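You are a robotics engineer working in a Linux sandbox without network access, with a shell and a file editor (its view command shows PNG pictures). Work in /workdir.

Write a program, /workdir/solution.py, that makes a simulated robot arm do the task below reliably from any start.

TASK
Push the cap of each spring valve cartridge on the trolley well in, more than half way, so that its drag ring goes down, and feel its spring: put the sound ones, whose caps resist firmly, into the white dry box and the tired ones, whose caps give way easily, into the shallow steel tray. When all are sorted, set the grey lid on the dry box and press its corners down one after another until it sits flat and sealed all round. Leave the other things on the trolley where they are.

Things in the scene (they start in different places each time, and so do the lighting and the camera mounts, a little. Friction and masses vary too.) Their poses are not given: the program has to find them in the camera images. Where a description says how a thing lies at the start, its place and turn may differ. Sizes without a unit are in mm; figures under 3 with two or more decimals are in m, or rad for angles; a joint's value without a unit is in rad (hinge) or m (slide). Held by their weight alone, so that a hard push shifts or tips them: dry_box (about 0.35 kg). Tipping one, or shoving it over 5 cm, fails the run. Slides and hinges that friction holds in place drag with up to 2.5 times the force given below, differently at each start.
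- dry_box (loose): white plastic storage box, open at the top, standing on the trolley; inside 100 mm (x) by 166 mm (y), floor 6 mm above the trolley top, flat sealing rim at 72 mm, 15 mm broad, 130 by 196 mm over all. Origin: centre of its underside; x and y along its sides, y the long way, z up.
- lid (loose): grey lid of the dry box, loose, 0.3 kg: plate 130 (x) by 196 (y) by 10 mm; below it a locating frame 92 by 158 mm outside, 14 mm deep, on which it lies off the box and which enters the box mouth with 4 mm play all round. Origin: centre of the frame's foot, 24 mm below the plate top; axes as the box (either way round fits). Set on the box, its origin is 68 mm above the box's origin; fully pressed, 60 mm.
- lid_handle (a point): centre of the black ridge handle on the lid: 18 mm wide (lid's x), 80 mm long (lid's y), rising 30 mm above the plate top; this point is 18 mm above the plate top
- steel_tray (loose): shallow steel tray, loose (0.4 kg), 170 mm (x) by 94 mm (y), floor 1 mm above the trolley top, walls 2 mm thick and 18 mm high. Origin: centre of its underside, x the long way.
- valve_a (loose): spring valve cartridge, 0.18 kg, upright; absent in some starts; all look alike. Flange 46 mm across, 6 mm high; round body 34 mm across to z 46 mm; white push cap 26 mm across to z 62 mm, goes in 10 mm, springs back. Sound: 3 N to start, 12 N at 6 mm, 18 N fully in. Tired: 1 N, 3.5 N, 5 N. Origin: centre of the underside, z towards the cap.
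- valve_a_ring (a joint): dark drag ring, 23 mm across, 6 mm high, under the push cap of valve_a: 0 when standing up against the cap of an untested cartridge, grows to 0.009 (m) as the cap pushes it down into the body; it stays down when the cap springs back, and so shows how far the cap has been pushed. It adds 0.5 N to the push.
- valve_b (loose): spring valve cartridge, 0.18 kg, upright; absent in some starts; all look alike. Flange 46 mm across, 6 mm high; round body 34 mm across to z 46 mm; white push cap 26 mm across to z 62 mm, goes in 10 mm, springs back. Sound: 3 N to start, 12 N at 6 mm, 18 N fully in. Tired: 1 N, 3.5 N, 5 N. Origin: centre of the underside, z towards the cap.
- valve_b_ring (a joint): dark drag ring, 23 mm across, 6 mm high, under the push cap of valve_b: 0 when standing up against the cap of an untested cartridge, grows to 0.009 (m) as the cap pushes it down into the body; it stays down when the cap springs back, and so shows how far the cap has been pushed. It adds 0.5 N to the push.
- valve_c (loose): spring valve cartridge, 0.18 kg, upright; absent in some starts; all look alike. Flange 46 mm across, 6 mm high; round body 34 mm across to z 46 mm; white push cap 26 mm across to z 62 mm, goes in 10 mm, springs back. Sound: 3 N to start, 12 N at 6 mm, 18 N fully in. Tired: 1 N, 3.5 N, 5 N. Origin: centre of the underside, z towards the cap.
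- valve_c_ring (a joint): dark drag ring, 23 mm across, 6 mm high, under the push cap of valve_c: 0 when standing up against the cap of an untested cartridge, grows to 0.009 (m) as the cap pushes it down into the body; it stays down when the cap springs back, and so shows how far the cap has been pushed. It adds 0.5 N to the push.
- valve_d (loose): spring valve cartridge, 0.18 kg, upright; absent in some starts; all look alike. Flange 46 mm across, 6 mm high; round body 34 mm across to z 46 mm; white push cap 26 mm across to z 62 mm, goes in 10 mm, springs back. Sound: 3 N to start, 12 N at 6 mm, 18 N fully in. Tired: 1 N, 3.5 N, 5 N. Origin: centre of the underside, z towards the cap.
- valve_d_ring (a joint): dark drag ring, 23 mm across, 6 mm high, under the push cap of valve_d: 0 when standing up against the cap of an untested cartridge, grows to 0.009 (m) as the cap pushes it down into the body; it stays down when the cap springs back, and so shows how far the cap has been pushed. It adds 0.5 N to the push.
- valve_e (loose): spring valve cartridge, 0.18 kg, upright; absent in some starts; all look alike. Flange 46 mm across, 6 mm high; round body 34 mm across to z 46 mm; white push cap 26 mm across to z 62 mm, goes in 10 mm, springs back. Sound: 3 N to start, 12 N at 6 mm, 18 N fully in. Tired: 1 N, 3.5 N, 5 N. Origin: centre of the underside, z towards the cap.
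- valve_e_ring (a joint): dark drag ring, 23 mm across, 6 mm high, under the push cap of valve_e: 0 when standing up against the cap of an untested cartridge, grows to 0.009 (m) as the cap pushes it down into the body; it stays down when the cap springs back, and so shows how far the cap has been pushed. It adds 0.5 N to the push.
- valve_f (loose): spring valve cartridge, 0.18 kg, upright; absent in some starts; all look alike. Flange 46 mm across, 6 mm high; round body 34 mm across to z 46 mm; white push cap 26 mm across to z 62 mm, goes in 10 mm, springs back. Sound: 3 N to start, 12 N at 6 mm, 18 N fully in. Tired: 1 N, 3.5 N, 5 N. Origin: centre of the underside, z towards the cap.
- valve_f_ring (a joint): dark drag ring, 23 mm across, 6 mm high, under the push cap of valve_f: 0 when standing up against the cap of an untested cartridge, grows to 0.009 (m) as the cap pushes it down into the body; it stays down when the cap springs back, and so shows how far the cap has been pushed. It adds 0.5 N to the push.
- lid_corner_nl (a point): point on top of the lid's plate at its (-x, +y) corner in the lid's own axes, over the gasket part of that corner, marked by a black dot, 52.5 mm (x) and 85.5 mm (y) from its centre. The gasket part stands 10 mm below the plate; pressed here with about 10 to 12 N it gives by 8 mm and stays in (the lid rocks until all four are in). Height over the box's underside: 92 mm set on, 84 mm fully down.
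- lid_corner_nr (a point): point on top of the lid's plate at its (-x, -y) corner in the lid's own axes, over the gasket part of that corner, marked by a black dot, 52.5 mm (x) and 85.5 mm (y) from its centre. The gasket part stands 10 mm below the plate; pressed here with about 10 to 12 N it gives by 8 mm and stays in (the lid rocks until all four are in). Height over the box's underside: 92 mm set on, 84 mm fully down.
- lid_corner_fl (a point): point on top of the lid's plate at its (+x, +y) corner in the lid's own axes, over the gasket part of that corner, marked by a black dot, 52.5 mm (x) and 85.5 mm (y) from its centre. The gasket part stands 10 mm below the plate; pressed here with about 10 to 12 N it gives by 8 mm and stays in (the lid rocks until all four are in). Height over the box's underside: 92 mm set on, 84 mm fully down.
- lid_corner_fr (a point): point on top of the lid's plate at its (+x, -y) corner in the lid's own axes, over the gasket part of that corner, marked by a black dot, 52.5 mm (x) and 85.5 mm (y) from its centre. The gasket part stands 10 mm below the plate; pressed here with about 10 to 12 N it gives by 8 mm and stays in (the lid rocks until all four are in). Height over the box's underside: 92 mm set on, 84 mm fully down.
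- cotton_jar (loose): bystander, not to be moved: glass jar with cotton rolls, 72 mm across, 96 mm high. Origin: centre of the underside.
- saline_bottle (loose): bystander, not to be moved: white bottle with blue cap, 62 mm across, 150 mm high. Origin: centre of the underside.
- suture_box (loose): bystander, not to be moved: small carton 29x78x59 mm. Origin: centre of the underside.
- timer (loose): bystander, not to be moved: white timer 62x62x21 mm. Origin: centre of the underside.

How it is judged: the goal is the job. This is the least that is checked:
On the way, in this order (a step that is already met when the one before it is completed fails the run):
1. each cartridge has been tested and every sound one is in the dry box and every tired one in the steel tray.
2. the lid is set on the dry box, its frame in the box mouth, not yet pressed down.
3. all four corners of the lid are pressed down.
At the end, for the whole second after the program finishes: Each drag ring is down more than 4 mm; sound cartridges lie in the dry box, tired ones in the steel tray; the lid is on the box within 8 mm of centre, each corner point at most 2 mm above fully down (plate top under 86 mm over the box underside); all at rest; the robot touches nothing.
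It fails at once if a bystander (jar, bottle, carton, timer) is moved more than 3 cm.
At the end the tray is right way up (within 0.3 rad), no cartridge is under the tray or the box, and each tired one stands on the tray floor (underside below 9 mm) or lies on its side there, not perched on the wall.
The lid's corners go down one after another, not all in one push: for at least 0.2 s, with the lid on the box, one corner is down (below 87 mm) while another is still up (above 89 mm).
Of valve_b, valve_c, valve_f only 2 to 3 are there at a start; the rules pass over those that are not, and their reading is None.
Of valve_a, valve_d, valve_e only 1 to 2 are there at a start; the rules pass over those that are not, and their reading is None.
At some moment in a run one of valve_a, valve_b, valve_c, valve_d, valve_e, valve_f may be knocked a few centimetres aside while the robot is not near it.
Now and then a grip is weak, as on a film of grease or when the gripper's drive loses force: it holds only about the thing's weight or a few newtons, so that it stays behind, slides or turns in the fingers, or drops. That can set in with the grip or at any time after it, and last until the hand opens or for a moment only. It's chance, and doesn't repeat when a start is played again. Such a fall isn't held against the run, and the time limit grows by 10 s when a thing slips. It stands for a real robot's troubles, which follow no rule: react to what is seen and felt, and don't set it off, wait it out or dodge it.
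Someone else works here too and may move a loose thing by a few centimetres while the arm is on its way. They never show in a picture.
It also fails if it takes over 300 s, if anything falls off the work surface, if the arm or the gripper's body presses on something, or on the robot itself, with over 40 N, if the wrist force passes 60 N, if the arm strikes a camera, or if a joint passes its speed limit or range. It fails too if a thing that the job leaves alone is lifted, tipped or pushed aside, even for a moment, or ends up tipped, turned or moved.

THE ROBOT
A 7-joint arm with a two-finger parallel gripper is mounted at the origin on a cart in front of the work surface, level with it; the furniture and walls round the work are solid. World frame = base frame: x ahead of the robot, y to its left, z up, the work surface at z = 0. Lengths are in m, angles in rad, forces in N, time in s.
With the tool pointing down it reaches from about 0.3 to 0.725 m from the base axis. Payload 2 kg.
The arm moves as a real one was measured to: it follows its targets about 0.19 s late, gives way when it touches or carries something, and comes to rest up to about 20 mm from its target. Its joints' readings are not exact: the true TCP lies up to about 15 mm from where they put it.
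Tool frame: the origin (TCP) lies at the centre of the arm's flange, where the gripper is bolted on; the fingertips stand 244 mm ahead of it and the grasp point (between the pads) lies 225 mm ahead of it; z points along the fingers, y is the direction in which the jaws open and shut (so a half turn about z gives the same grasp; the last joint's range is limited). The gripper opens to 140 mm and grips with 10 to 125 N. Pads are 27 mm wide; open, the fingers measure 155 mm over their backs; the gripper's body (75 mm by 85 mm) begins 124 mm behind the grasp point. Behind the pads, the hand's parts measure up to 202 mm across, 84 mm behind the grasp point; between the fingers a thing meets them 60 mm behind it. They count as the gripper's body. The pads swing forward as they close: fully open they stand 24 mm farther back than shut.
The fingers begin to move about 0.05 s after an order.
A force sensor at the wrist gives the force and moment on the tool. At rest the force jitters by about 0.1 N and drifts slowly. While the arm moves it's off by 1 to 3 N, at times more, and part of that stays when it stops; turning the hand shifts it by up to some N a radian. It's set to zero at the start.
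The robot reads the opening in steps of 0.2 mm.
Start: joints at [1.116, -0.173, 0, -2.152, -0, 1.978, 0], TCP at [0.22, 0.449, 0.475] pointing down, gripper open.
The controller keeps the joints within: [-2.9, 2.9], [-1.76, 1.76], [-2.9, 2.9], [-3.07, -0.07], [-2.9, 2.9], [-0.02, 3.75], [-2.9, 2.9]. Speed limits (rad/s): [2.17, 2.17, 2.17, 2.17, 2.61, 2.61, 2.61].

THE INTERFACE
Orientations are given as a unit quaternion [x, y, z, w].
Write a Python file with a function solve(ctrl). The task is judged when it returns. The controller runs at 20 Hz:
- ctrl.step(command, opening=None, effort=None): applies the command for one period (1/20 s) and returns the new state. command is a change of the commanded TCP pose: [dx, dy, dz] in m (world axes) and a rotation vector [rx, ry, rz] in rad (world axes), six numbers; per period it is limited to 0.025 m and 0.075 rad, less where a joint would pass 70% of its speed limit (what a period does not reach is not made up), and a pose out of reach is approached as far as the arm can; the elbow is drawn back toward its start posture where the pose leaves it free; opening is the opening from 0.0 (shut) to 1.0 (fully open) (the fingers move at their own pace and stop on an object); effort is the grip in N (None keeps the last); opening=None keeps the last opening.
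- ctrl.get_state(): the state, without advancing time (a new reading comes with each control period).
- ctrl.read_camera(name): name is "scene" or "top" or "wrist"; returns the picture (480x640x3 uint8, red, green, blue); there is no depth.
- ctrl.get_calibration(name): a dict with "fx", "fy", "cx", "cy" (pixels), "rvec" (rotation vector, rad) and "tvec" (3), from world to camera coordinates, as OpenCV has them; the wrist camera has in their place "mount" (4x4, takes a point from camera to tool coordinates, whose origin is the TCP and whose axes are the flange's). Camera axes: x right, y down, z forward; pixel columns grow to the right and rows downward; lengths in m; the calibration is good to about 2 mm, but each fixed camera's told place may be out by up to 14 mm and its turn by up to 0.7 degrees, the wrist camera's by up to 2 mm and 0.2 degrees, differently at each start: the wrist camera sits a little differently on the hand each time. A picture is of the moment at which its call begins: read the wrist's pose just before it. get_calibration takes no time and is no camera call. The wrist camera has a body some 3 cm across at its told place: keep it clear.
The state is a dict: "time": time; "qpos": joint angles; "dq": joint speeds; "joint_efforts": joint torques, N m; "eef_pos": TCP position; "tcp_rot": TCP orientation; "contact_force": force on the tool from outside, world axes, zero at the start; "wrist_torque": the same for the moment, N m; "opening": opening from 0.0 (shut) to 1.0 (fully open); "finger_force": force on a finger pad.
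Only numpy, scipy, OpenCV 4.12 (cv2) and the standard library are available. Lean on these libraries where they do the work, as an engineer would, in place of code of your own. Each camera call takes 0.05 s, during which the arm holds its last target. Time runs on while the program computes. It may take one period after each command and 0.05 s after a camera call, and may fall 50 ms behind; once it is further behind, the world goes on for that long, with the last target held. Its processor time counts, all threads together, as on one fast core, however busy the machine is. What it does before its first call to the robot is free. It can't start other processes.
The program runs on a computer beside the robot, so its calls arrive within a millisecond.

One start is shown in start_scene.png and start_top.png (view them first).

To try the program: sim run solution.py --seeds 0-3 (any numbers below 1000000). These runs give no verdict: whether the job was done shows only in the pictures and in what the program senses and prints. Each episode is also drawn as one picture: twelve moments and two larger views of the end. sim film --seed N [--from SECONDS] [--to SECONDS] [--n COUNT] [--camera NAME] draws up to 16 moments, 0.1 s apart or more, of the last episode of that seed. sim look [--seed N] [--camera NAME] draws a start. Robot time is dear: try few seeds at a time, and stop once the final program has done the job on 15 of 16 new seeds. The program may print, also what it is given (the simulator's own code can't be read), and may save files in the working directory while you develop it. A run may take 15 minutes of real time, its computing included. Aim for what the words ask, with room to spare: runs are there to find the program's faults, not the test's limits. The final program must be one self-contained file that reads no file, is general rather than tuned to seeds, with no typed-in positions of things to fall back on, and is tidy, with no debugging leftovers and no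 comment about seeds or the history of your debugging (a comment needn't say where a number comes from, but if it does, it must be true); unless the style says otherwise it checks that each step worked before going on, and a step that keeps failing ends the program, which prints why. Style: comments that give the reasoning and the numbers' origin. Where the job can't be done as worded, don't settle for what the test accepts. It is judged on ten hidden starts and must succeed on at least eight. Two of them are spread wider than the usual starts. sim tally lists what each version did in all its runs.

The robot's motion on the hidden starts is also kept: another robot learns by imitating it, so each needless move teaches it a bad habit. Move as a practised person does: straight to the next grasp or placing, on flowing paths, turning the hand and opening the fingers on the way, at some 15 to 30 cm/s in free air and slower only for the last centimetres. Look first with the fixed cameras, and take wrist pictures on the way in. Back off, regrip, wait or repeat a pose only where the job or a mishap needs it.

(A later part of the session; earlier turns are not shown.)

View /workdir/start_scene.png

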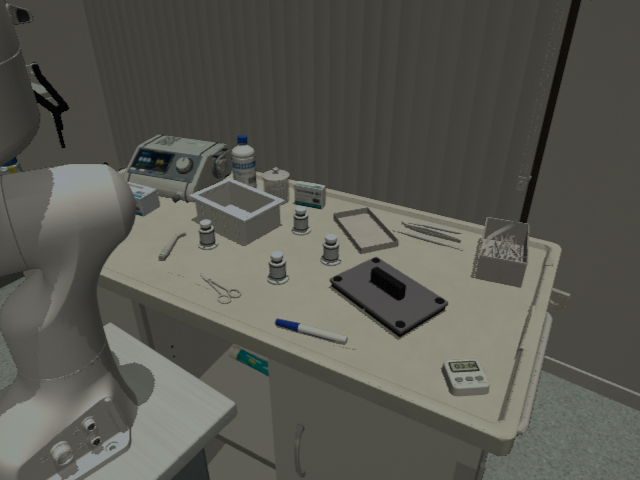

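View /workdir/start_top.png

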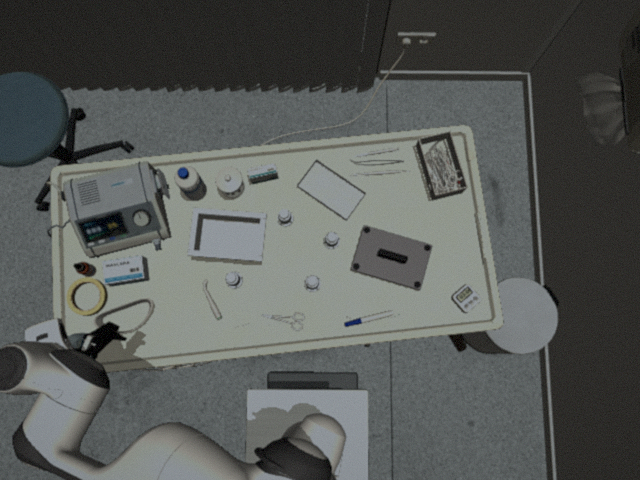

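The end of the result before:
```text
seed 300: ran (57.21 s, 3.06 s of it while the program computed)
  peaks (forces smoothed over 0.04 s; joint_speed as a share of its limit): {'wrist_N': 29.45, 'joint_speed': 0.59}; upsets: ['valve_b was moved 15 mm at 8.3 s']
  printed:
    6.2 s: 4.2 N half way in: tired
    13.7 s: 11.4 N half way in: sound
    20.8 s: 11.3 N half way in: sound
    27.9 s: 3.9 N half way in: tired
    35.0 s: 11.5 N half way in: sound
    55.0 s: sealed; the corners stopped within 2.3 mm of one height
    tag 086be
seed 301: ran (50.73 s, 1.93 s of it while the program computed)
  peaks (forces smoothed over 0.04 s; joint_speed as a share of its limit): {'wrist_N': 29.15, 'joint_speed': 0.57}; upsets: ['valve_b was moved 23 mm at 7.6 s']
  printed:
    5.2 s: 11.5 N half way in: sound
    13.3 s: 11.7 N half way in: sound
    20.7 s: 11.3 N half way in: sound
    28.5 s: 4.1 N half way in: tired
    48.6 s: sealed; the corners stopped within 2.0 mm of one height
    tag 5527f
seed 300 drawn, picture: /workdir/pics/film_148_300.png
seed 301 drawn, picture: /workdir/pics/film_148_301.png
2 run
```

```bash
cd /workdir; grep -h ' push \[' data/n_086be.txt data/n_5527f.txt | grep -v ' 10[01]\.. 1[0-9][0-9][0-9]\..\]' | sed 's/.*\] //' | awk '{s="";for(i=(NF>16?NF-16:1);i<=NF;i++)s=s" "$i;print s}'; sim run solution.py --seeds 400-403 2>&1 | grep -v drawn
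```

View /workdir/pics/film_148_300.png

```text
 85.6/0.8 84.6/1.1 83.0/0.8 81.0/0.7 78.4/0.5 75.4/-0.2 72.2/0.9 69.1/0.5 66.2/2.9 63.7/3.8 61.7/4.7 59.7/5.6 58.4/27.6 lat [-8.5 -3.2 27.6]
 80.7/-0.5 76.6/-0.4 72.6/-0.2 68.9/4.2 66.7/7.9 66.2/8.5 66.0/9.4 65.6/9.9 65.1/10.5 64.1/11.9 62.8/13.8 61.4/15.8 60.0/27.2 lat [-3.8 0.4 27.2]
 77.6/0.3 74.1/-0.4 70.7/0.4 67.9/4.7 66.6/7.0 66.3/8.5 66.1/8.6 65.5/9.4 64.7/10.8 63.5/12.8 62.1/14.4 60.6/16.3 59.9/24.1 lat [-4.7 -0.3 24.1]
 77.6/-0.3 74.3/0.4 71.0/0.3 67.8/1.7 65.0/2.9 62.9/4.3 61.1/5.3 59.4/8.1 59.4/10.9 59.2/16.7 59.1/18.6 59.0/20.7 58.9/22.6 lat [-2.1 1. 22.6]
 78.0/0.3 75.5/0.2 72.7/0.4 69.8/0.2 67.1/4.7 65.3/7.5 64.4/9.4 63.7/10.1 63.1/11.5 62.2/12.7 61.1/14.1 59.6/16.1 58.4/35.9 lat [-6.4 4.2 35.9]
 76.5/1.0 74.1/0.8 71.4/0.4 68.4/0.7 66.1/6.6 64.9/8.3 64.3/9.6 63.7/10.3 63.1/11.7 62.1/12.9 60.7/15.3 59.2/17.1 58.5/28.2 lat [-5.7 -3.2 28.2]
 79.8/0.8 76.3/0.6 72.5/-0.3 68.8/2.2 66.2/6.6 65.1/8.9 64.8/9.6 64.4/10.3 63.9/11.5 63.0/12.7 61.6/14.7 60.1/16.5 59.1/31.1 lat [-5.8 2.6 31.1]
 75.1/0.4 71.8/-0.3 68.5/2.2 66.1/6.5 65.0/8.8 64.6/9.6 64.2/10.2 63.7/11.0 62.7/12.1 61.4/14.1 59.8/15.8 58.9/30.0 lat [-6.6 0.7 30. ]
 80.7/0.6 77.8/-0.1 74.6/0.5 71.4/-0.1 68.2/1.3 65.5/3.1 63.3/4.2 61.5/4.7 59.7/5.7 59.0/17.4 58.9/18.0 58.8/19.1 58.7/22.1 lat [-3.4 -0.7 22.1]
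seed 400: ran (46.26 s, 2.86 s of it while the program computed)
  peaks (forces smoothed over 0.04 s; joint_speed as a share of its limit): {'wrist_N': 29.04, 'joint_speed': 0.54}
  printed:
    5.9 s: 11.4 N half way in: sound
    12.7 s: 4.2 N half way in: tired
    20.6 s: 11.5 N half way in: sound
    28.3 s: the grip is weak; gripping harder
    28.5 s: lid: it slipped from the fingers
    44.3 s: sealed; the corners stopped within 2.3 mm of one height
seed 401: ran (55.09 s, 2.04 s of it while the program computed)
  peaks (forces smoothed over 0.04 s; joint_speed as a share of its limit): {'wrist_N': 29.23, 'joint_speed': 0.47}; upsets: ['valve_b was moved 19 mm at 3.3 s']
  printed:
    5.5 s: 11.4 N half way in: sound
    13.0 s: 3.3 N half way in: tired
    20.3 s: 11.6 N half way in: sound
    27.1 s: 3.9 N half way in: tired
    33.9 s: 11.2 N half way in: sound
    53.1 s: sealed; the corners stopped within 2.0 mm of one height
seed 402: ran (57.49 s, 2.19 s of it while the program computed)
  peaks (forces smoothed over 0.04 s; joint_speed as a share of its limit): {'wrist_N': 29.76, 'joint_speed': 0.37}; upsets: ['valve_b was moved 20 mm at 3.4 s']
  printed:
    6.1 s: 11.5 N half way in: sound
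    12.8 s: 11.3 N half way in: sound
    20.5 s: 4.0 N half way in: tired
    26.8 s: 11.7 N half way in: sound
    35.1 s: 4.2 N half way in: tired
    55.5 s: sealed; the corners stopped within 2.5 mm of one height
seed 403: ran (40.27 s, 1.77 s of it while the program computed)
  peaks (forces smoothed over 0.04 s; joint_speed as a share of its limit): {'wrist_N': 27.43, 'joint_speed': 0.46}; upsets: ['valve_b was moved 28 mm at 3.7 s', 'valve_b knocked at 8.3 s']
  printed:
    5.4 s: 4.0 N half way in: tired
    12.5 s: 11.0 N half way in: sound
    19.2 s: 11.4 N half way in: sound
    38.3 s: sealed; the corners stopped within 2.2 mm of one height
4 run
```

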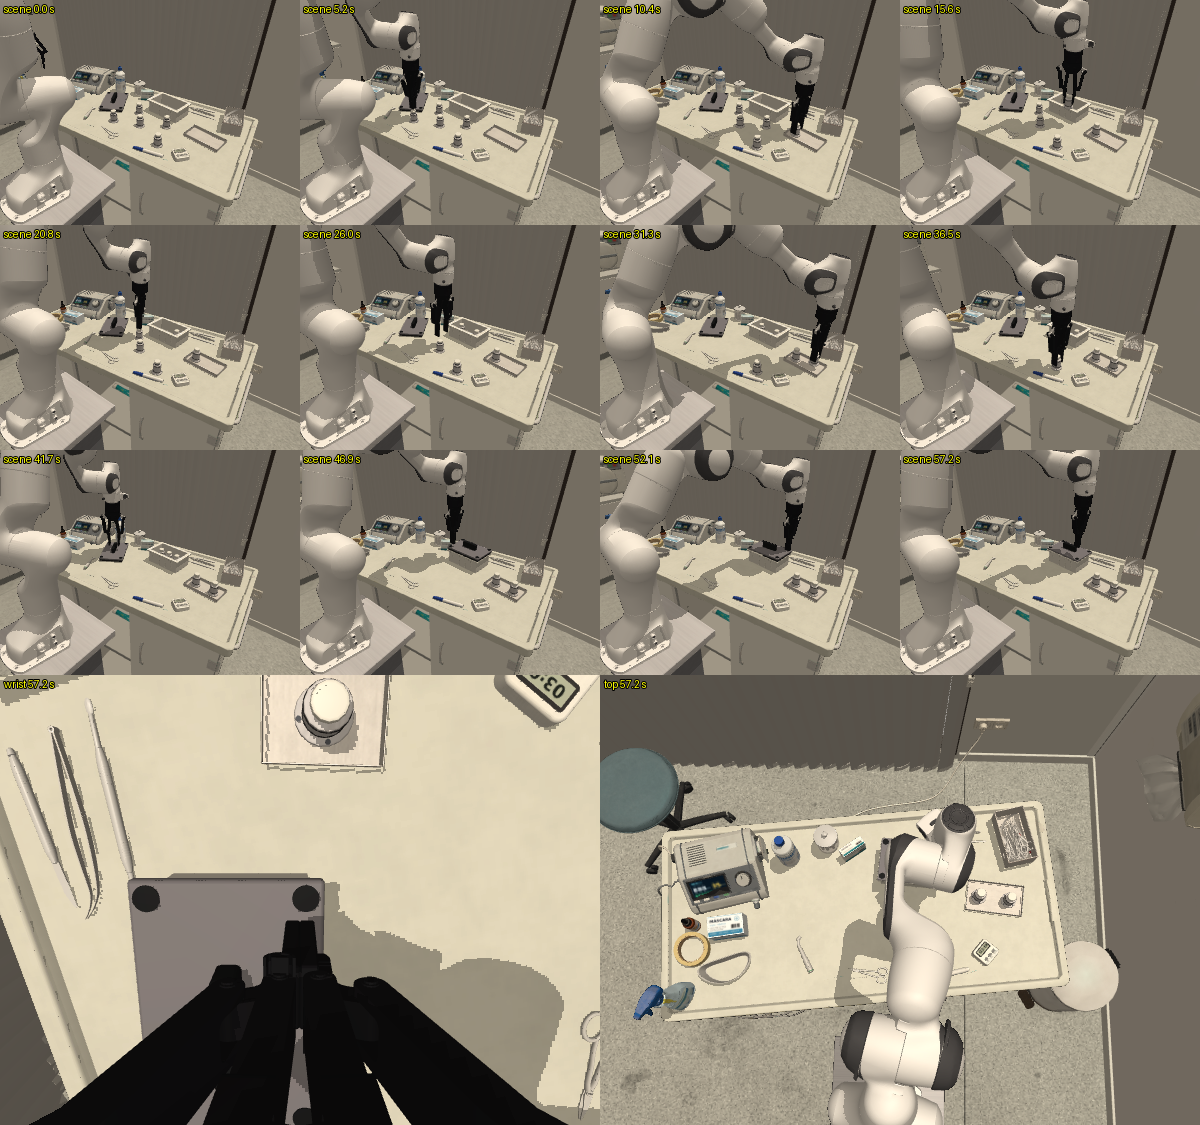

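```bash
cd /workdir; sim run solution.py --seeds 404-409 2>&1 | grep -v drawn; cat ends.py
```

```text
seed 404: ran (41.01 s, 2.41 s of it while the program computed)
  peaks (forces smoothed over 0.04 s; joint_speed as a share of its limit): {'wrist_N': 28.2, 'joint_speed': 0.58}; upsets: ['valve_b was moved 27 mm at 3.9 s']
  printed:
    5.7 s: 4.8 N half way in: tired
    12.3 s: 11.2 N half way in: sound
    19.5 s: 11.5 N half way in: sound
    39.1 s: sealed; the corners stopped within 2.1 mm of one height
seed 405: ran (55.38 s, 2.28 s of it while the program computed)
  peaks (forces smoothed over 0.04 s; joint_speed as a share of its limit): {'wrist_N': 28.77, 'joint_speed': 0.5}
  printed:
    5.8 s: 11.4 N half way in: sound
    12.7 s: 3.9 N half way in: tired
    19.4 s: 3.6 N half way in: tired
    27.2 s: 12.0 N half way in: sound
    33.9 s: 11.1 N half way in: sound
    53.4 s: sealed; the corners stopped within 2.3 mm of one height
seed 406: ran (42.46 s, 2.31 s of it while the program computed)
  peaks (forces smoothed over 0.04 s; joint_speed as a share of its limit): {'wrist_N': 29.07, 'joint_speed': 0.5}; upsets: ['valve_f knocked at 24.7 s']
  printed:
    5.8 s: 12.6 N half way in: sound
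    12.8 s: 11.2 N half way in: sound
    20.9 s: 3.9 N half way in: tired
    40.5 s: sealed; the corners stopped within 2.1 mm of one height
seed 407: ran (59.94 s, 3.19 s of it while the program computed)
  peaks (forces smoothed over 0.04 s; joint_speed as a share of its limit): {'wrist_N': 39.93, 'joint_speed': 0.37}; upsets: ['valve_b knocked at 58.6 s']
  printed:
    5.9 s: 11.5 N half way in: sound
    13.8 s: 4.5 N half way in: tired
    20.4 s: 11.7 N half way in: sound
    29.3 s: the grip is weak; gripping harder
    39.5 s: lid: a corner does not go down
    58.0 s: sealed; the corners stopped within 2.7 mm of one height
seed 408: ran (50.05 s, 2.85 s of it while the program computed)
  peaks (forces smoothed over 0.04 s; joint_speed as a share of its limit): {'wrist_N': 30.22, 'joint_speed': 0.55}; upsets: ['valve_b was moved 26 mm at 3.6 s', 'valve_b knocked at 36.8 s']
  printed:
    5.5 s: 4.2 N half way in: tired
    12.2 s: 11.7 N half way in: sound
    18.8 s: 11.3 N half way in: sound
    20.2 s: the grip is weak; gripping harder
    22.6 s: cartridge: it may not rest where it should
    24.8 s: found it upright, in its place
    27.6 s: 11.7 N half way in: sound
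    48.1 s: sealed; the corners stopped within 0.8 mm of one height
seed 409: ran (57.19 s, 2.99 s of it while the program computed)
  peaks (forces smoothed over 0.04 s; joint_speed as a share of its limit): {'wrist_N': 28.49, 'joint_speed': 0.6}
  printed:
    6.3 s: 10.8 N half way in: sound
    13.3 s: 2.7 N half way in: tired
    20.7 s: 12.0 N half way in: sound
    28.3 s: 11.8 N half way in: sound
    35.4 s: 3.5 N half way in: tired
    55.2 s: sealed; the corners stopped within 2.3 mm of one height
6 run
import cv2,numpy as np,sys,glob
ims=[]
for s in sys.argv[2:]:
    im=cv2.imread(max(glob.glob(f'pics/film_*_{s}.png'),key=lambda f:int(f.split('_')[1])));a=np.hstack([cv2.resize(im[450:675,900:],(600,450)),im[675:,600:]]);cv2.putText(a,s,(10,60),0,1,(0,0,255),2);ims.append(a)
cv2.imwrite('pics/z.png',np.vstack([np.hstack(ims[i:i+2]) for i in range(0,len(ims),2)]))
```

```bash
cd /workdir; sim film --seed 407 --from 28 --to 59.9 --n 16 --camera wrist; sim film --seed 407 --from 28 --to 59.9 --n 16 --camera scene; python3 ends.py x 400 401 402 403 404 405 406 407 408 409; ls -t pics | head -5
```

```text
picture: /workdir/pics/part_4_407.png
picture: /workdir/pics/part_5_407.png
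z.png
part_5_407.png
part_4_407.png
film_158_409.png
film_158_408.png
```

View /workdir/pics/part_4_407.png

View /workdir/pics/part_5_407.png

View /workdir/pics/z.png

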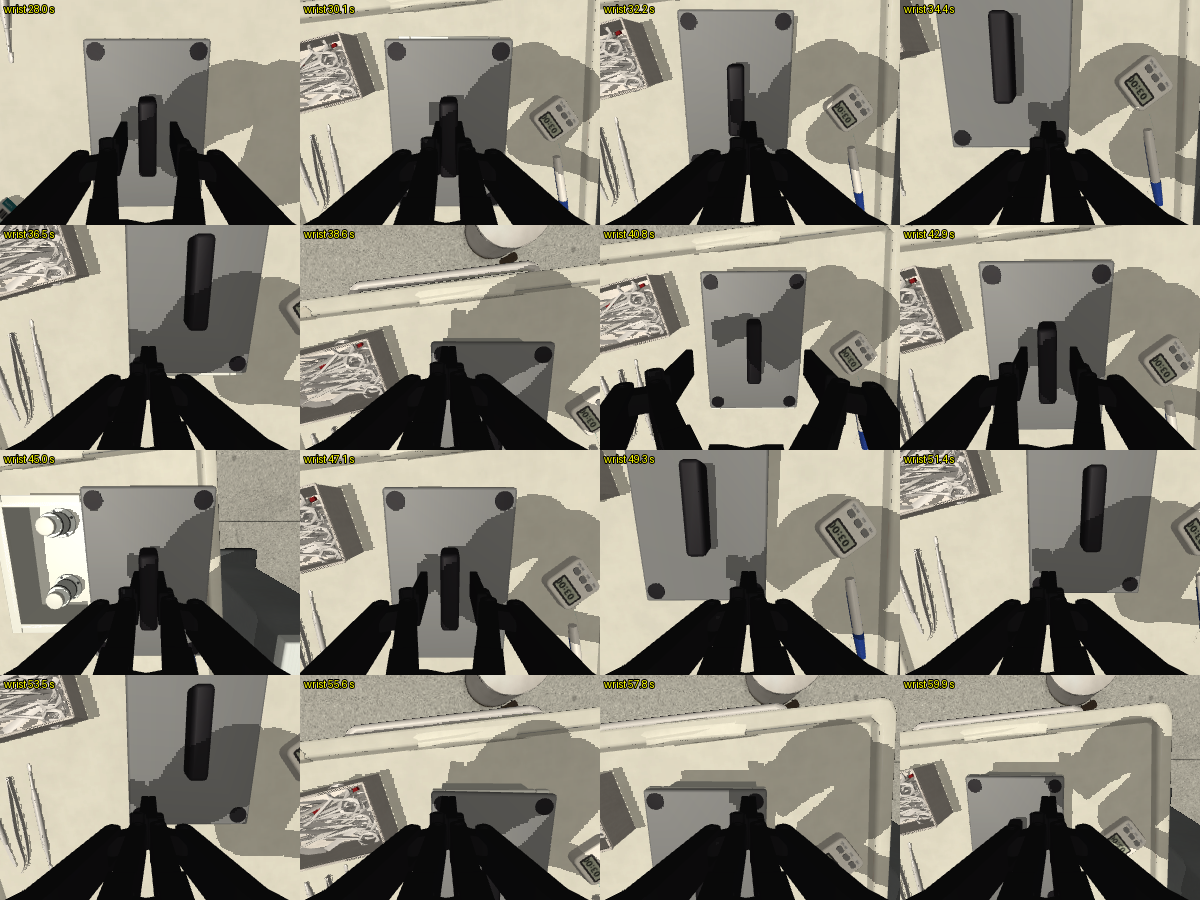

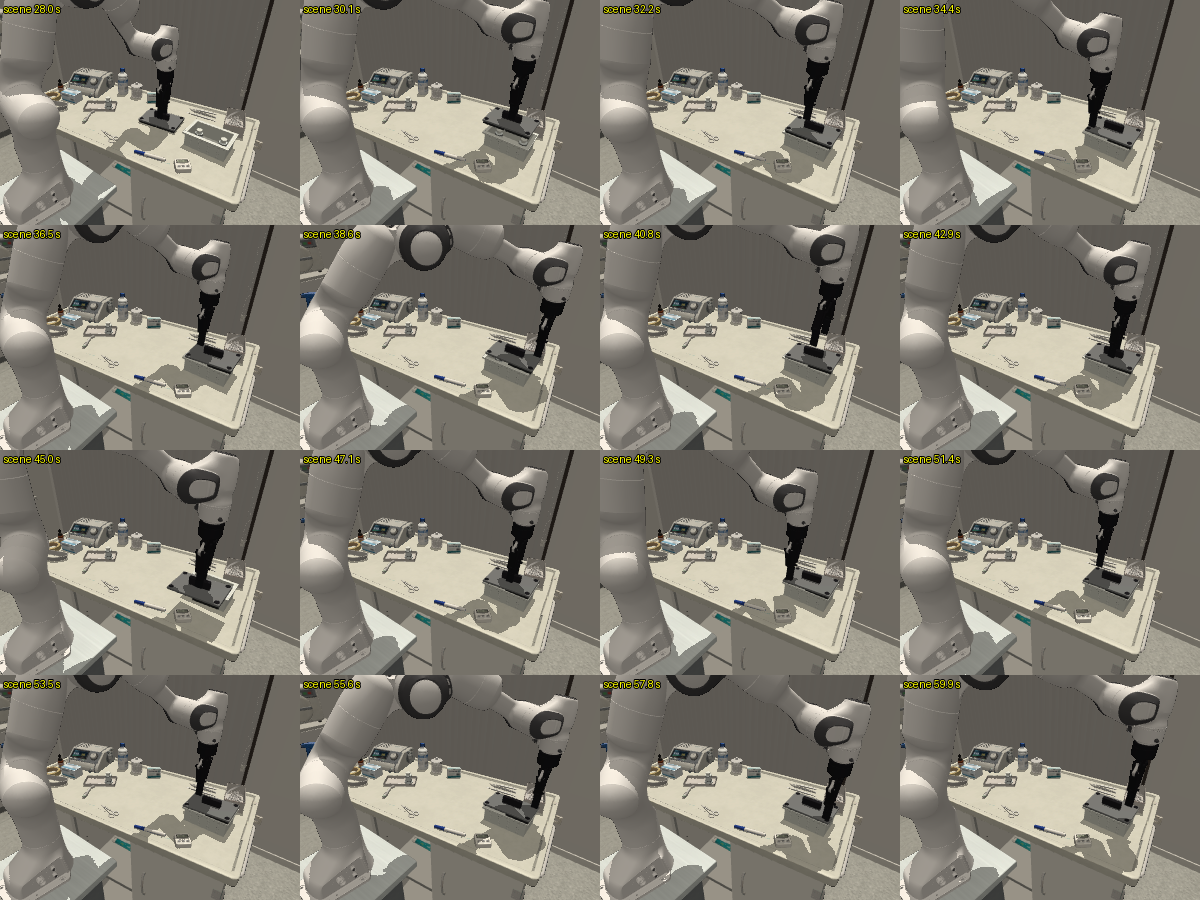

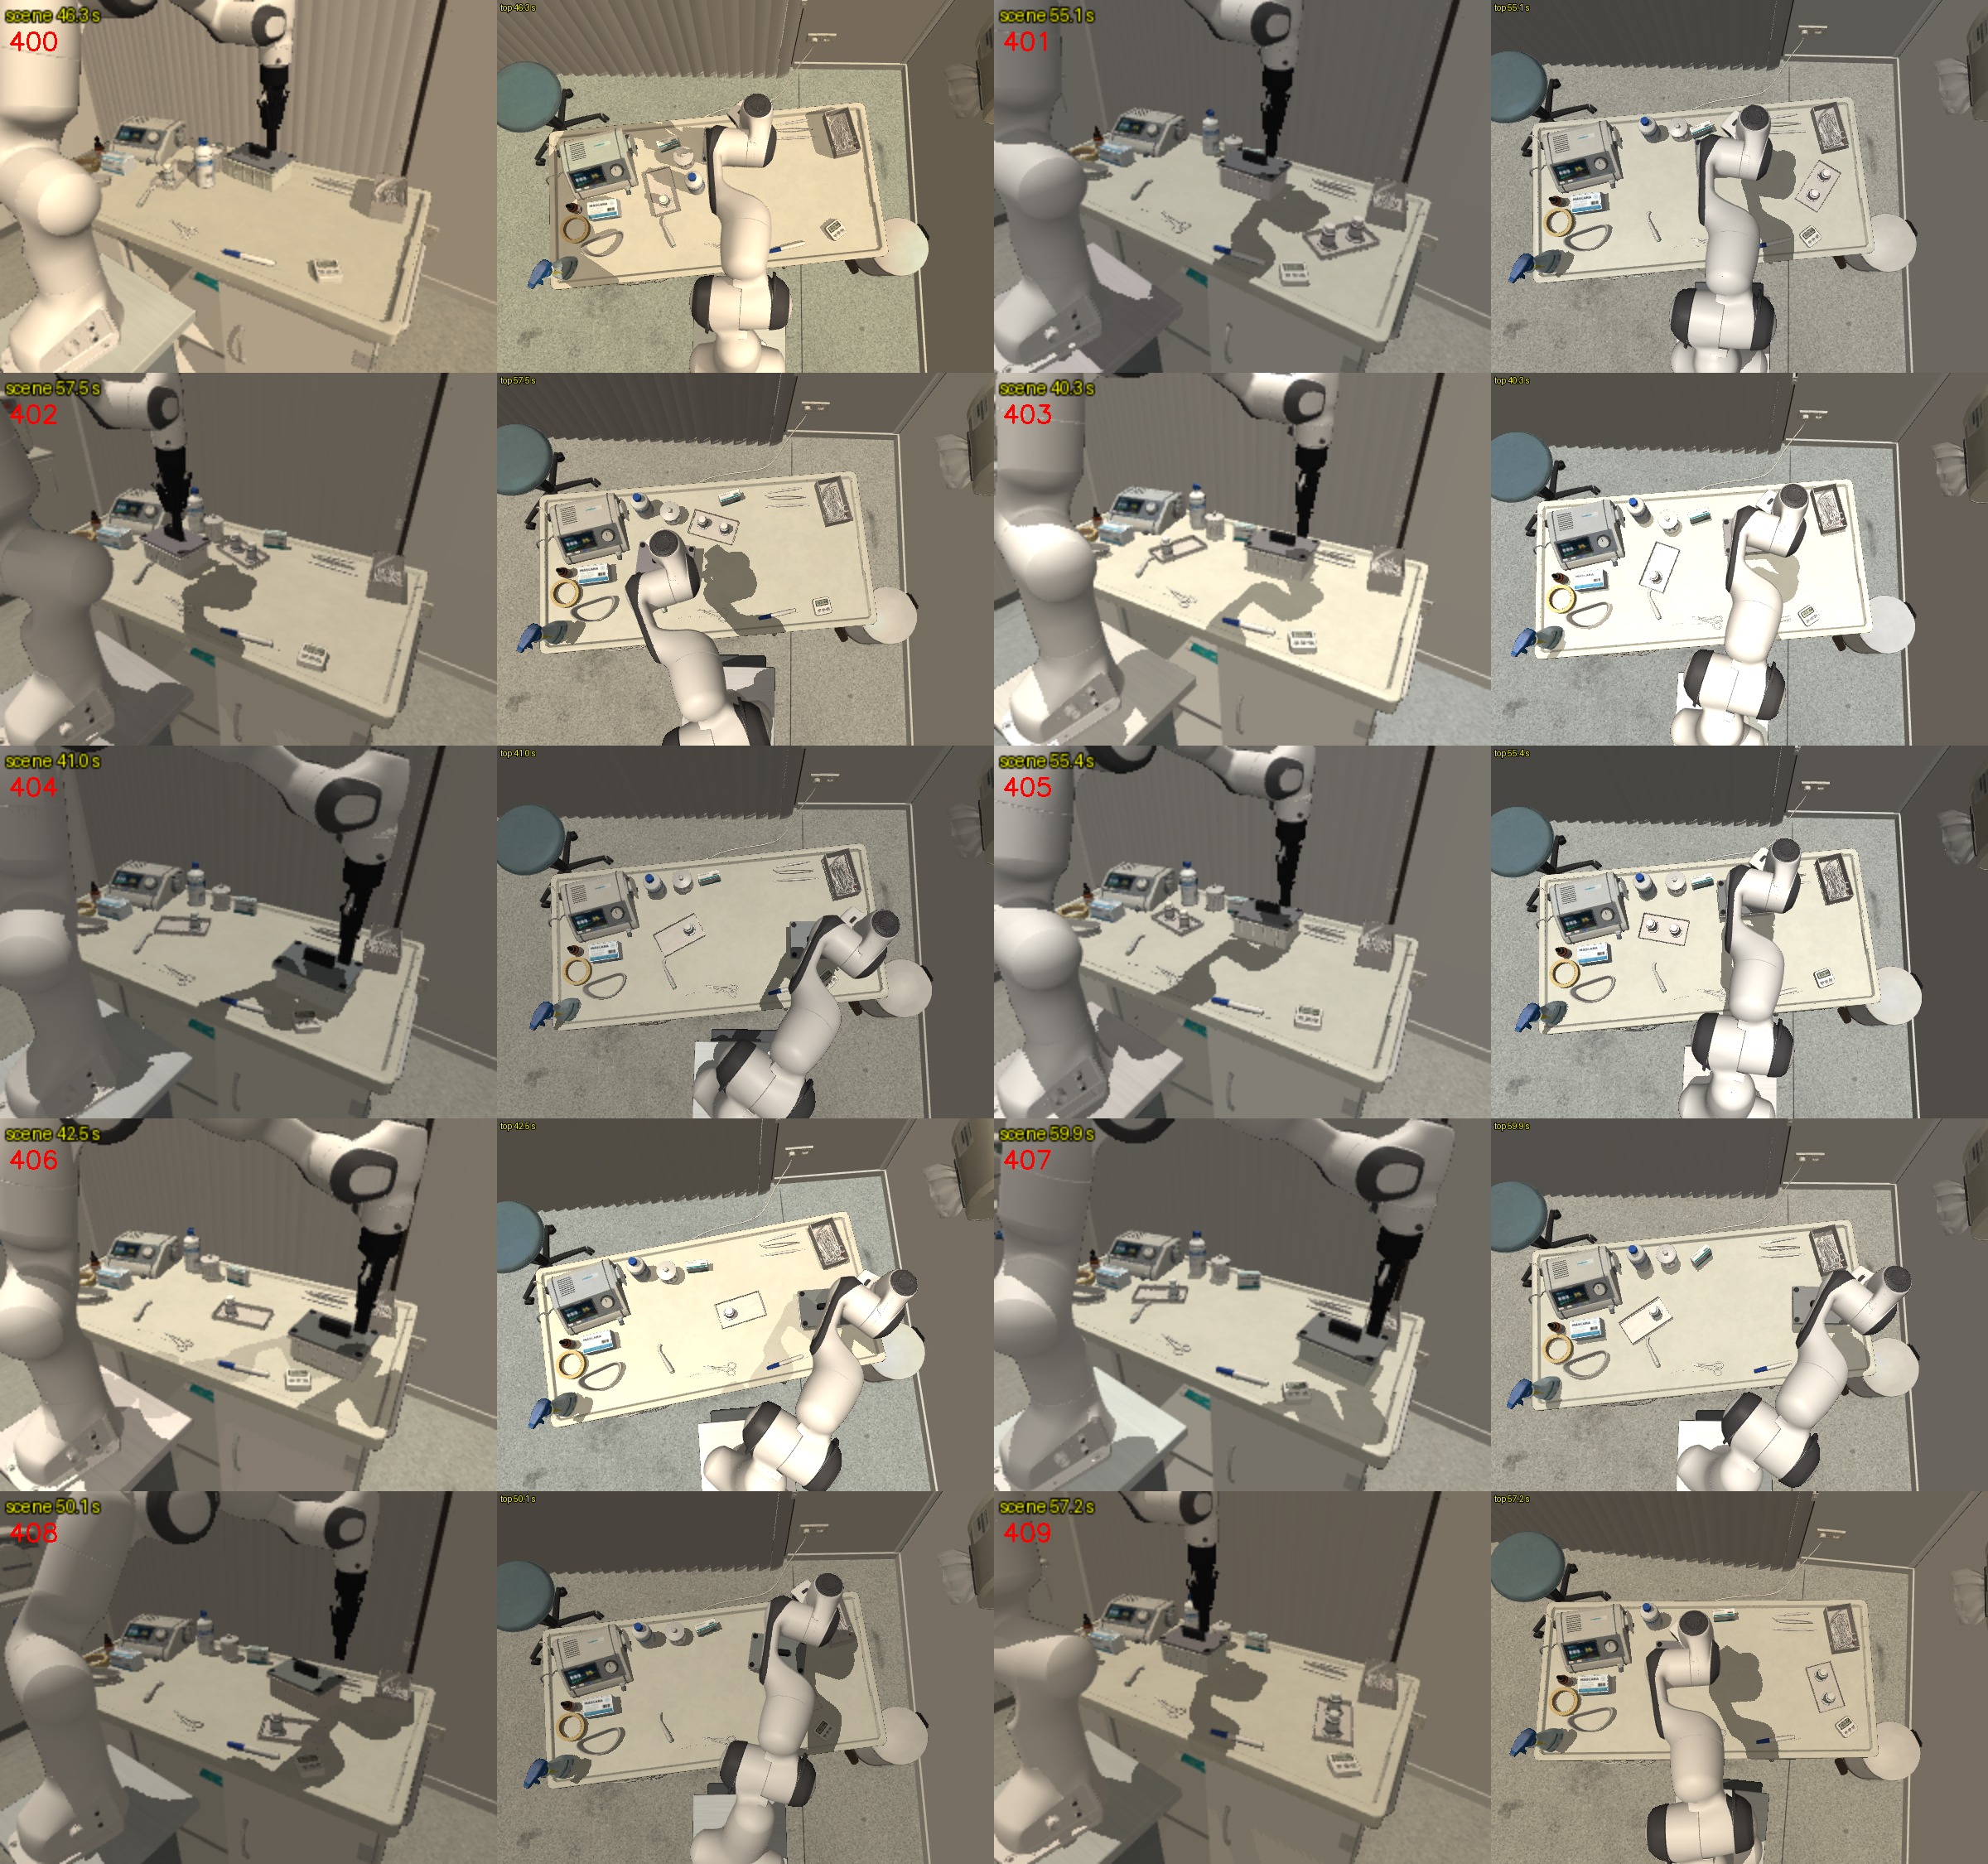

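```bash
cd /workdir; sim film --seed 407 --from 30 --to 40.5 --n 16 --camera wrist; sim run dev.py --seeds 407 2>&1 | grep -v drawn; f=$(ls -t data/n_*.txt | head -1); awk '$1>20' $f | cut -c1-520 | grep -v "valve" 
```

```text
picture: /workdir/pics/part_6_407.png
seed 407: ran (41.85 s, 1.25 s of it while the program computed)
  peaks (forces smoothed over 0.04 s; joint_speed as a share of its limit): {'wrist_N': 28.5, 'joint_speed': 0.37}
  printed:
    4.9 s: 11.5 N half way in: sound
    12.6 s: 3.6 N half way in: tired
    19.2 s: 11.5 N half way in: sound
    39.8 s: sealed; the corners stopped within 1.9 mm of one height
    tag 4e454
1 run
20.12 lower False err [-0.3 -0.8  0.3 -0.8]
20.32 grip gap 31.0 [  0.6  -0.8 268.6]
20.32 place
20.32 choose_slot (array([  0., -50.,   6.]), np.float64(1.574133284785975))
21.77    fit box pic 24 wrist [ 509.6 -333.8    7.9] yaw -0.061 [-7.5  5.4] m 0.20 sh 0.32 tip [ 570.5 -118.1  147.3]
21.77    fit box pic 24 wrist [ 534.1 -325.1   11.4] yaw -0.232 [-6.5  6.6] m 0.16 sh 0.30 tip [ 570.5 -118.1  147.3]
21.77    fit box pic 24 wrist [ 545.9 -336.8    8.8] yaw -0.021 [-8.   5.2] m 0.31 sh 0.25 tip [ 570.5 -118.1  147.3]
22.07    fit box pic 25 wrist [ 545.9 -337.9    9. ] yaw -0.022 [-8.8  8.4] m 0.92 sh 0.53 tip [ 562.  -194.6  151.1]
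22.07    fit box pic 25 wrist [ 546.3 -316.     8.6] yaw -0.023 [-8.6  5.3] m 0.61 sh 0.61 tip [ 562.  -194.6  151.1]
22.38    fit box pic 26 wrist [ 545.9 -339.8    8.9] yaw -0.020 [-9.3  8.2] m 0.89 sh 0.75 tip [ 553.5 -274.3  147.8]
22.68    fit box pic 27 wrist [ 545.7 -338.7    7.3] yaw -0.020 [-8.6 10.9] m 0.89 sh 0.57 tip [ 545.4 -348.4  148.7]
22.68    fit box pic 27 wrist [ 544.5 -400.     8.7] yaw -0.018 [-8.9  8.4] m 0.50 sh 0.77 tip [ 545.4 -348.4  148.7]
22.93    fit box pic 28 wrist [ 545.8 -338.7    6.4] yaw -0.021 [-8.4 14.1] m 0.59 sh 0.51 tip [ 545.2 -377.3  137.7]
22.93    fit box pic 28 wrist [ 544.6 -394.2    8.8] yaw -0.017 [-8.2  9.2] m 0.29 sh 0.71 tip [ 545.2 -377.3  137.7]
22.93 travel None err [-0.3 12.  99.4  0. ]
23.88 lower True err [0.1 1.  1.1 1.7]
24.25 check_contents
24.30    fit tray pic 31 top [510.7 285.7  -0. ] yaw 2.184 [0. 0.] m 0.67 sh 1.00 tip [ 546.  -388.4   39.1]
24.30    fit tray pic 31 top [509.4 286.5  -0. ] yaw 2.189 [0. 0.] m 0.71 sh 1.00 tip [ 546.  -388.4   39.1]
24.30 spot pic 31 [(0.24, [58.0, 14.0]), (0.27, [41.0, 37.0]), (0.22, [27.0, 58.0]), (0.22, [28.0, -16.0]), (0.5, [4.0, 0.0]), (0.3, [-13.0, -45.0]), (0.23, [-30.0, -26.0]), (0.22, [-42.0, -5.0])]
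24.30 pick_lid
25.50    fit lid pic 32 wrist [578.3 -69.8   9. ] yaw 0.204 [0.2 0.1] m 0.46 sh 0.26 tip [ 573.4 -237.   112.1]
25.50    fit lid pic 32 wrist [595.8 -65.6   2.9] yaw 0.110 [-0.  0.] m 0.08 sh 0.27 tip [ 573.4 -237.   112.1]
25.80    fit lid pic 33 wrist [585.9 -70.4   7.6] yaw 0.112 [-1.2 -0.1] m 0.72 sh 0.50 tip [ 580.7 -164.5  109. ]
25.80    fit lid pic 33 wrist [594.  -71.1  14.7] yaw 0.108 [-0.1  0.7] m 0.34 sh 0.52 tip [ 580.7 -164.5  109. ]
26.10    fit lid pic 34 wrist [587.3 -70.6   4.9] yaw 0.110 [-3.8  4.9] m 0.90 sh 0.64 tip [587.6 -92.5  92. ]
26.30    fit lid pic 35 wrist [587.3 -69.9   4.7] yaw 0.109 [-6.2  7.9] m 0.94 sh 0.66 tip [585.7 -79.1  84.3]
26.30 travel None err [-1.4 -9.3 48.5  3.6]
26.90 lower False err [-0.6  0.7  1.2  0.3]
27.15 grip gap 16.0 [ -0.6  -0.1 276.2]
27.15 set_lid_on
27.35    fit box pic 36 scene [ 556.9 -335.1   -0. ] yaw 0.000 [-0.  0.] m 0.75 sh 1.00 tip [586.6 -69.5  36.9]
27.35    fit box pic 36 scene [ 556.9 -335.1   -0. ] yaw 0.000 [-0.  0.] m 0.75 sh 1.00 tip [586.6 -69.5  36.9]
27.65    fit box pic 37 scene [ 556.9 -335.1   -0. ] yaw -0.000 [-0.  0.] m 0.75 sh 1.00 tip [587.4 -71.3  70.6]
27.65    fit box pic 37 scene [ 556.9 -335.1   -0. ] yaw -0.000 [-0.  0.] m 0.75 sh 1.00 tip [587.4 -71.3  70.6]
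27.95    fit box pic 38 scene [ 556.9 -335.1   -0. ] yaw -0.000 [-0.  0.] m 0.75 sh 1.00 tip [583.9 -96.8 135.9]
27.95    fit box pic 38 scene [ 556.9 -335.1   -0. ] yaw -0.000 [-0.  0.] m 0.75 sh 1.00 tip [583.9 -96.8 135.9]
28.25    fit box pic 39 scene [ 556.8 -335.1   -0. ] yaw 0.001 [-0.  0.] m 0.69 sh 1.00 tip [ 567.7 -167.1  150.9]
28.25    fit box pic 39 scene [ 556.8 -335.1   -0. ] yaw 0.001 [-0.  0.] m 0.69 sh 1.00 tip [ 567.7 -167.1  150.9]
28.55    fit lid pic 40 wrist [ 557.5 -246.5  120.7] yaw 0.022 [-10.   12.1] m 0.85 sh 0.53 tip [ 557.  -247.2  152.5]
28.85    fit lid pic 41 wrist [ 547.6 -311.   118.7] yaw -0.009 [-13.3  14.2] m 0.83 sh 0.53 tip [ 546.9 -311.7  150.6]
29.05    fit lid pic 42 wrist [ 545.1 -329.1  112.8] yaw -0.018 [-11.5  10.3] m 0.85 sh 0.53 tip [ 544.4 -329.6  144.4]
29.05 travel None err [-0.2  8.9 36.3  2.8]
30.00 lower True err [ 0.2  0.6 -2.8 -0.5]
30.15 seal
30.35    fit lid pic 43 wrist [ 545.3 -337.8   73.9] yaw -0.020 [-12.  13.] m 0.86 sh 0.65 tip [ 545.  -338.   105.2]
30.65    fit lid pic 44 wrist [ 545.  -338.    73.5] yaw -0.021 [-11.4  14.4] m 0.89 sh 0.67 tip [ 546.5 -337.8  129.7]
30.95    fit lid pic 45 wrist [ 544.9 -338.2   73.6] yaw -0.020 [-11.2  16.3] m 0.90 sh 0.71 tip [ 537.9 -319.1  146.2]
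31.35 travel None err [ 3.9 -4.2 43.1  1.7]
32.40 push [ 500.3 -257.9  100.8 1551.2] 138.9/0.0 135.0/-0.9 131.0/-1.2 127.1/-0.3 123.3/-0.3 119.6/-0.3 115.9/-0.3 112.3/-0.4 108.8/-0.4 105.4/-0.6 102.1/-0.5 99.3/11.1 99.0/6.4 98.9/9.4 98.8/11.3 98.7/12.2 98.3/13.0 97.5/13.4 96.3/14.3 94.8/15.5 93.1/31.0 93.2/24.8 lat [-3.7  1.9 24.8]
33.75 travel None err [-9.6  2.1 20.1  2.2]
34.70 push [ 592.3 -259.7  100.8 1551.2] 117.0/0.0 115.7/-2.0 115.2/-1.1 114.9/-0.5 114.1/-1.3 113.1/-1.1 111.7/-0.4 109.6/-0.9 107.1/-0.7 104.2/-0.8 101.0/4.5 99.4/6.6 99.2/6.5 99.0/7.6 98.6/8.4 97.7/9.2 96.1/9.6 94.0/10.2 93.4/17.8 93.3/20.4 lat [-3.8  2.  20.4]
36.25 travel None err [-0.4  9.1 21.9 -1.1]
37.20 push [ 589.  -417.7  100.8 1551.2] 121.3/0.0 121.6/1.3 121.6/1.8 120.6/1.2 118.7/0.9 116.1/0.5 113.2/0.7 109.9/1.3 106.4/1.2 102.8/1.5 100.8/8.4 100.6/7.6 100.5/9.6 100.3/9.9 99.9/10.7 98.9/11.6 97.5/12.0 95.7/13.6 94.3/22.5 94.3/22.2 lat [-2.1  2.1 22.2]
38.55 travel None err [ 6.2 -0.8 20.8 -1.5]
39.45 push [ 497.  -415.8  100.8 1551.2] 119.1/0.0 118.4/0.0 118.0/0.6 117.2/1.1 115.6/0.1 113.7/0.7 111.4/0.7 108.7/0.4 105.7/0.3 102.6/0.2 99.9/5.9 99.0/6.6 98.7/6.8 98.2/7.5 97.2/7.8 95.7/9.0 93.6/10.2 92.5/17.9 92.4/19.3 lat [-2.2  2.9 19.3]
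40.35 check_contents
40.40    fit tray pic 46 top [510.7 285.8  -0. ] yaw 2.185 [0. 0.] m 0.67 sh 1.00 tip [ 499.3 -415.5  149.5]
40.40    fit tray pic 46 top [509.3 286.6  -0. ] yaw 2.189 [0. 0.] m 0.70 sh 1.00 tip [ 499.3 -415.5  149.5]
40.40 spot pic 46 [(0.22, [58.0, 14.0]), (0.27, [43.0, 36.0]), (0.23, [28.0, -16.0]), (0.5, [4.0, 0.0]), (0.28, [-13.0, -45.0]), (0.21, [-31.0, -24.0]), (0.23, [-42.0, -5.0])]
```

View /workdir/pics/part_6_407.png

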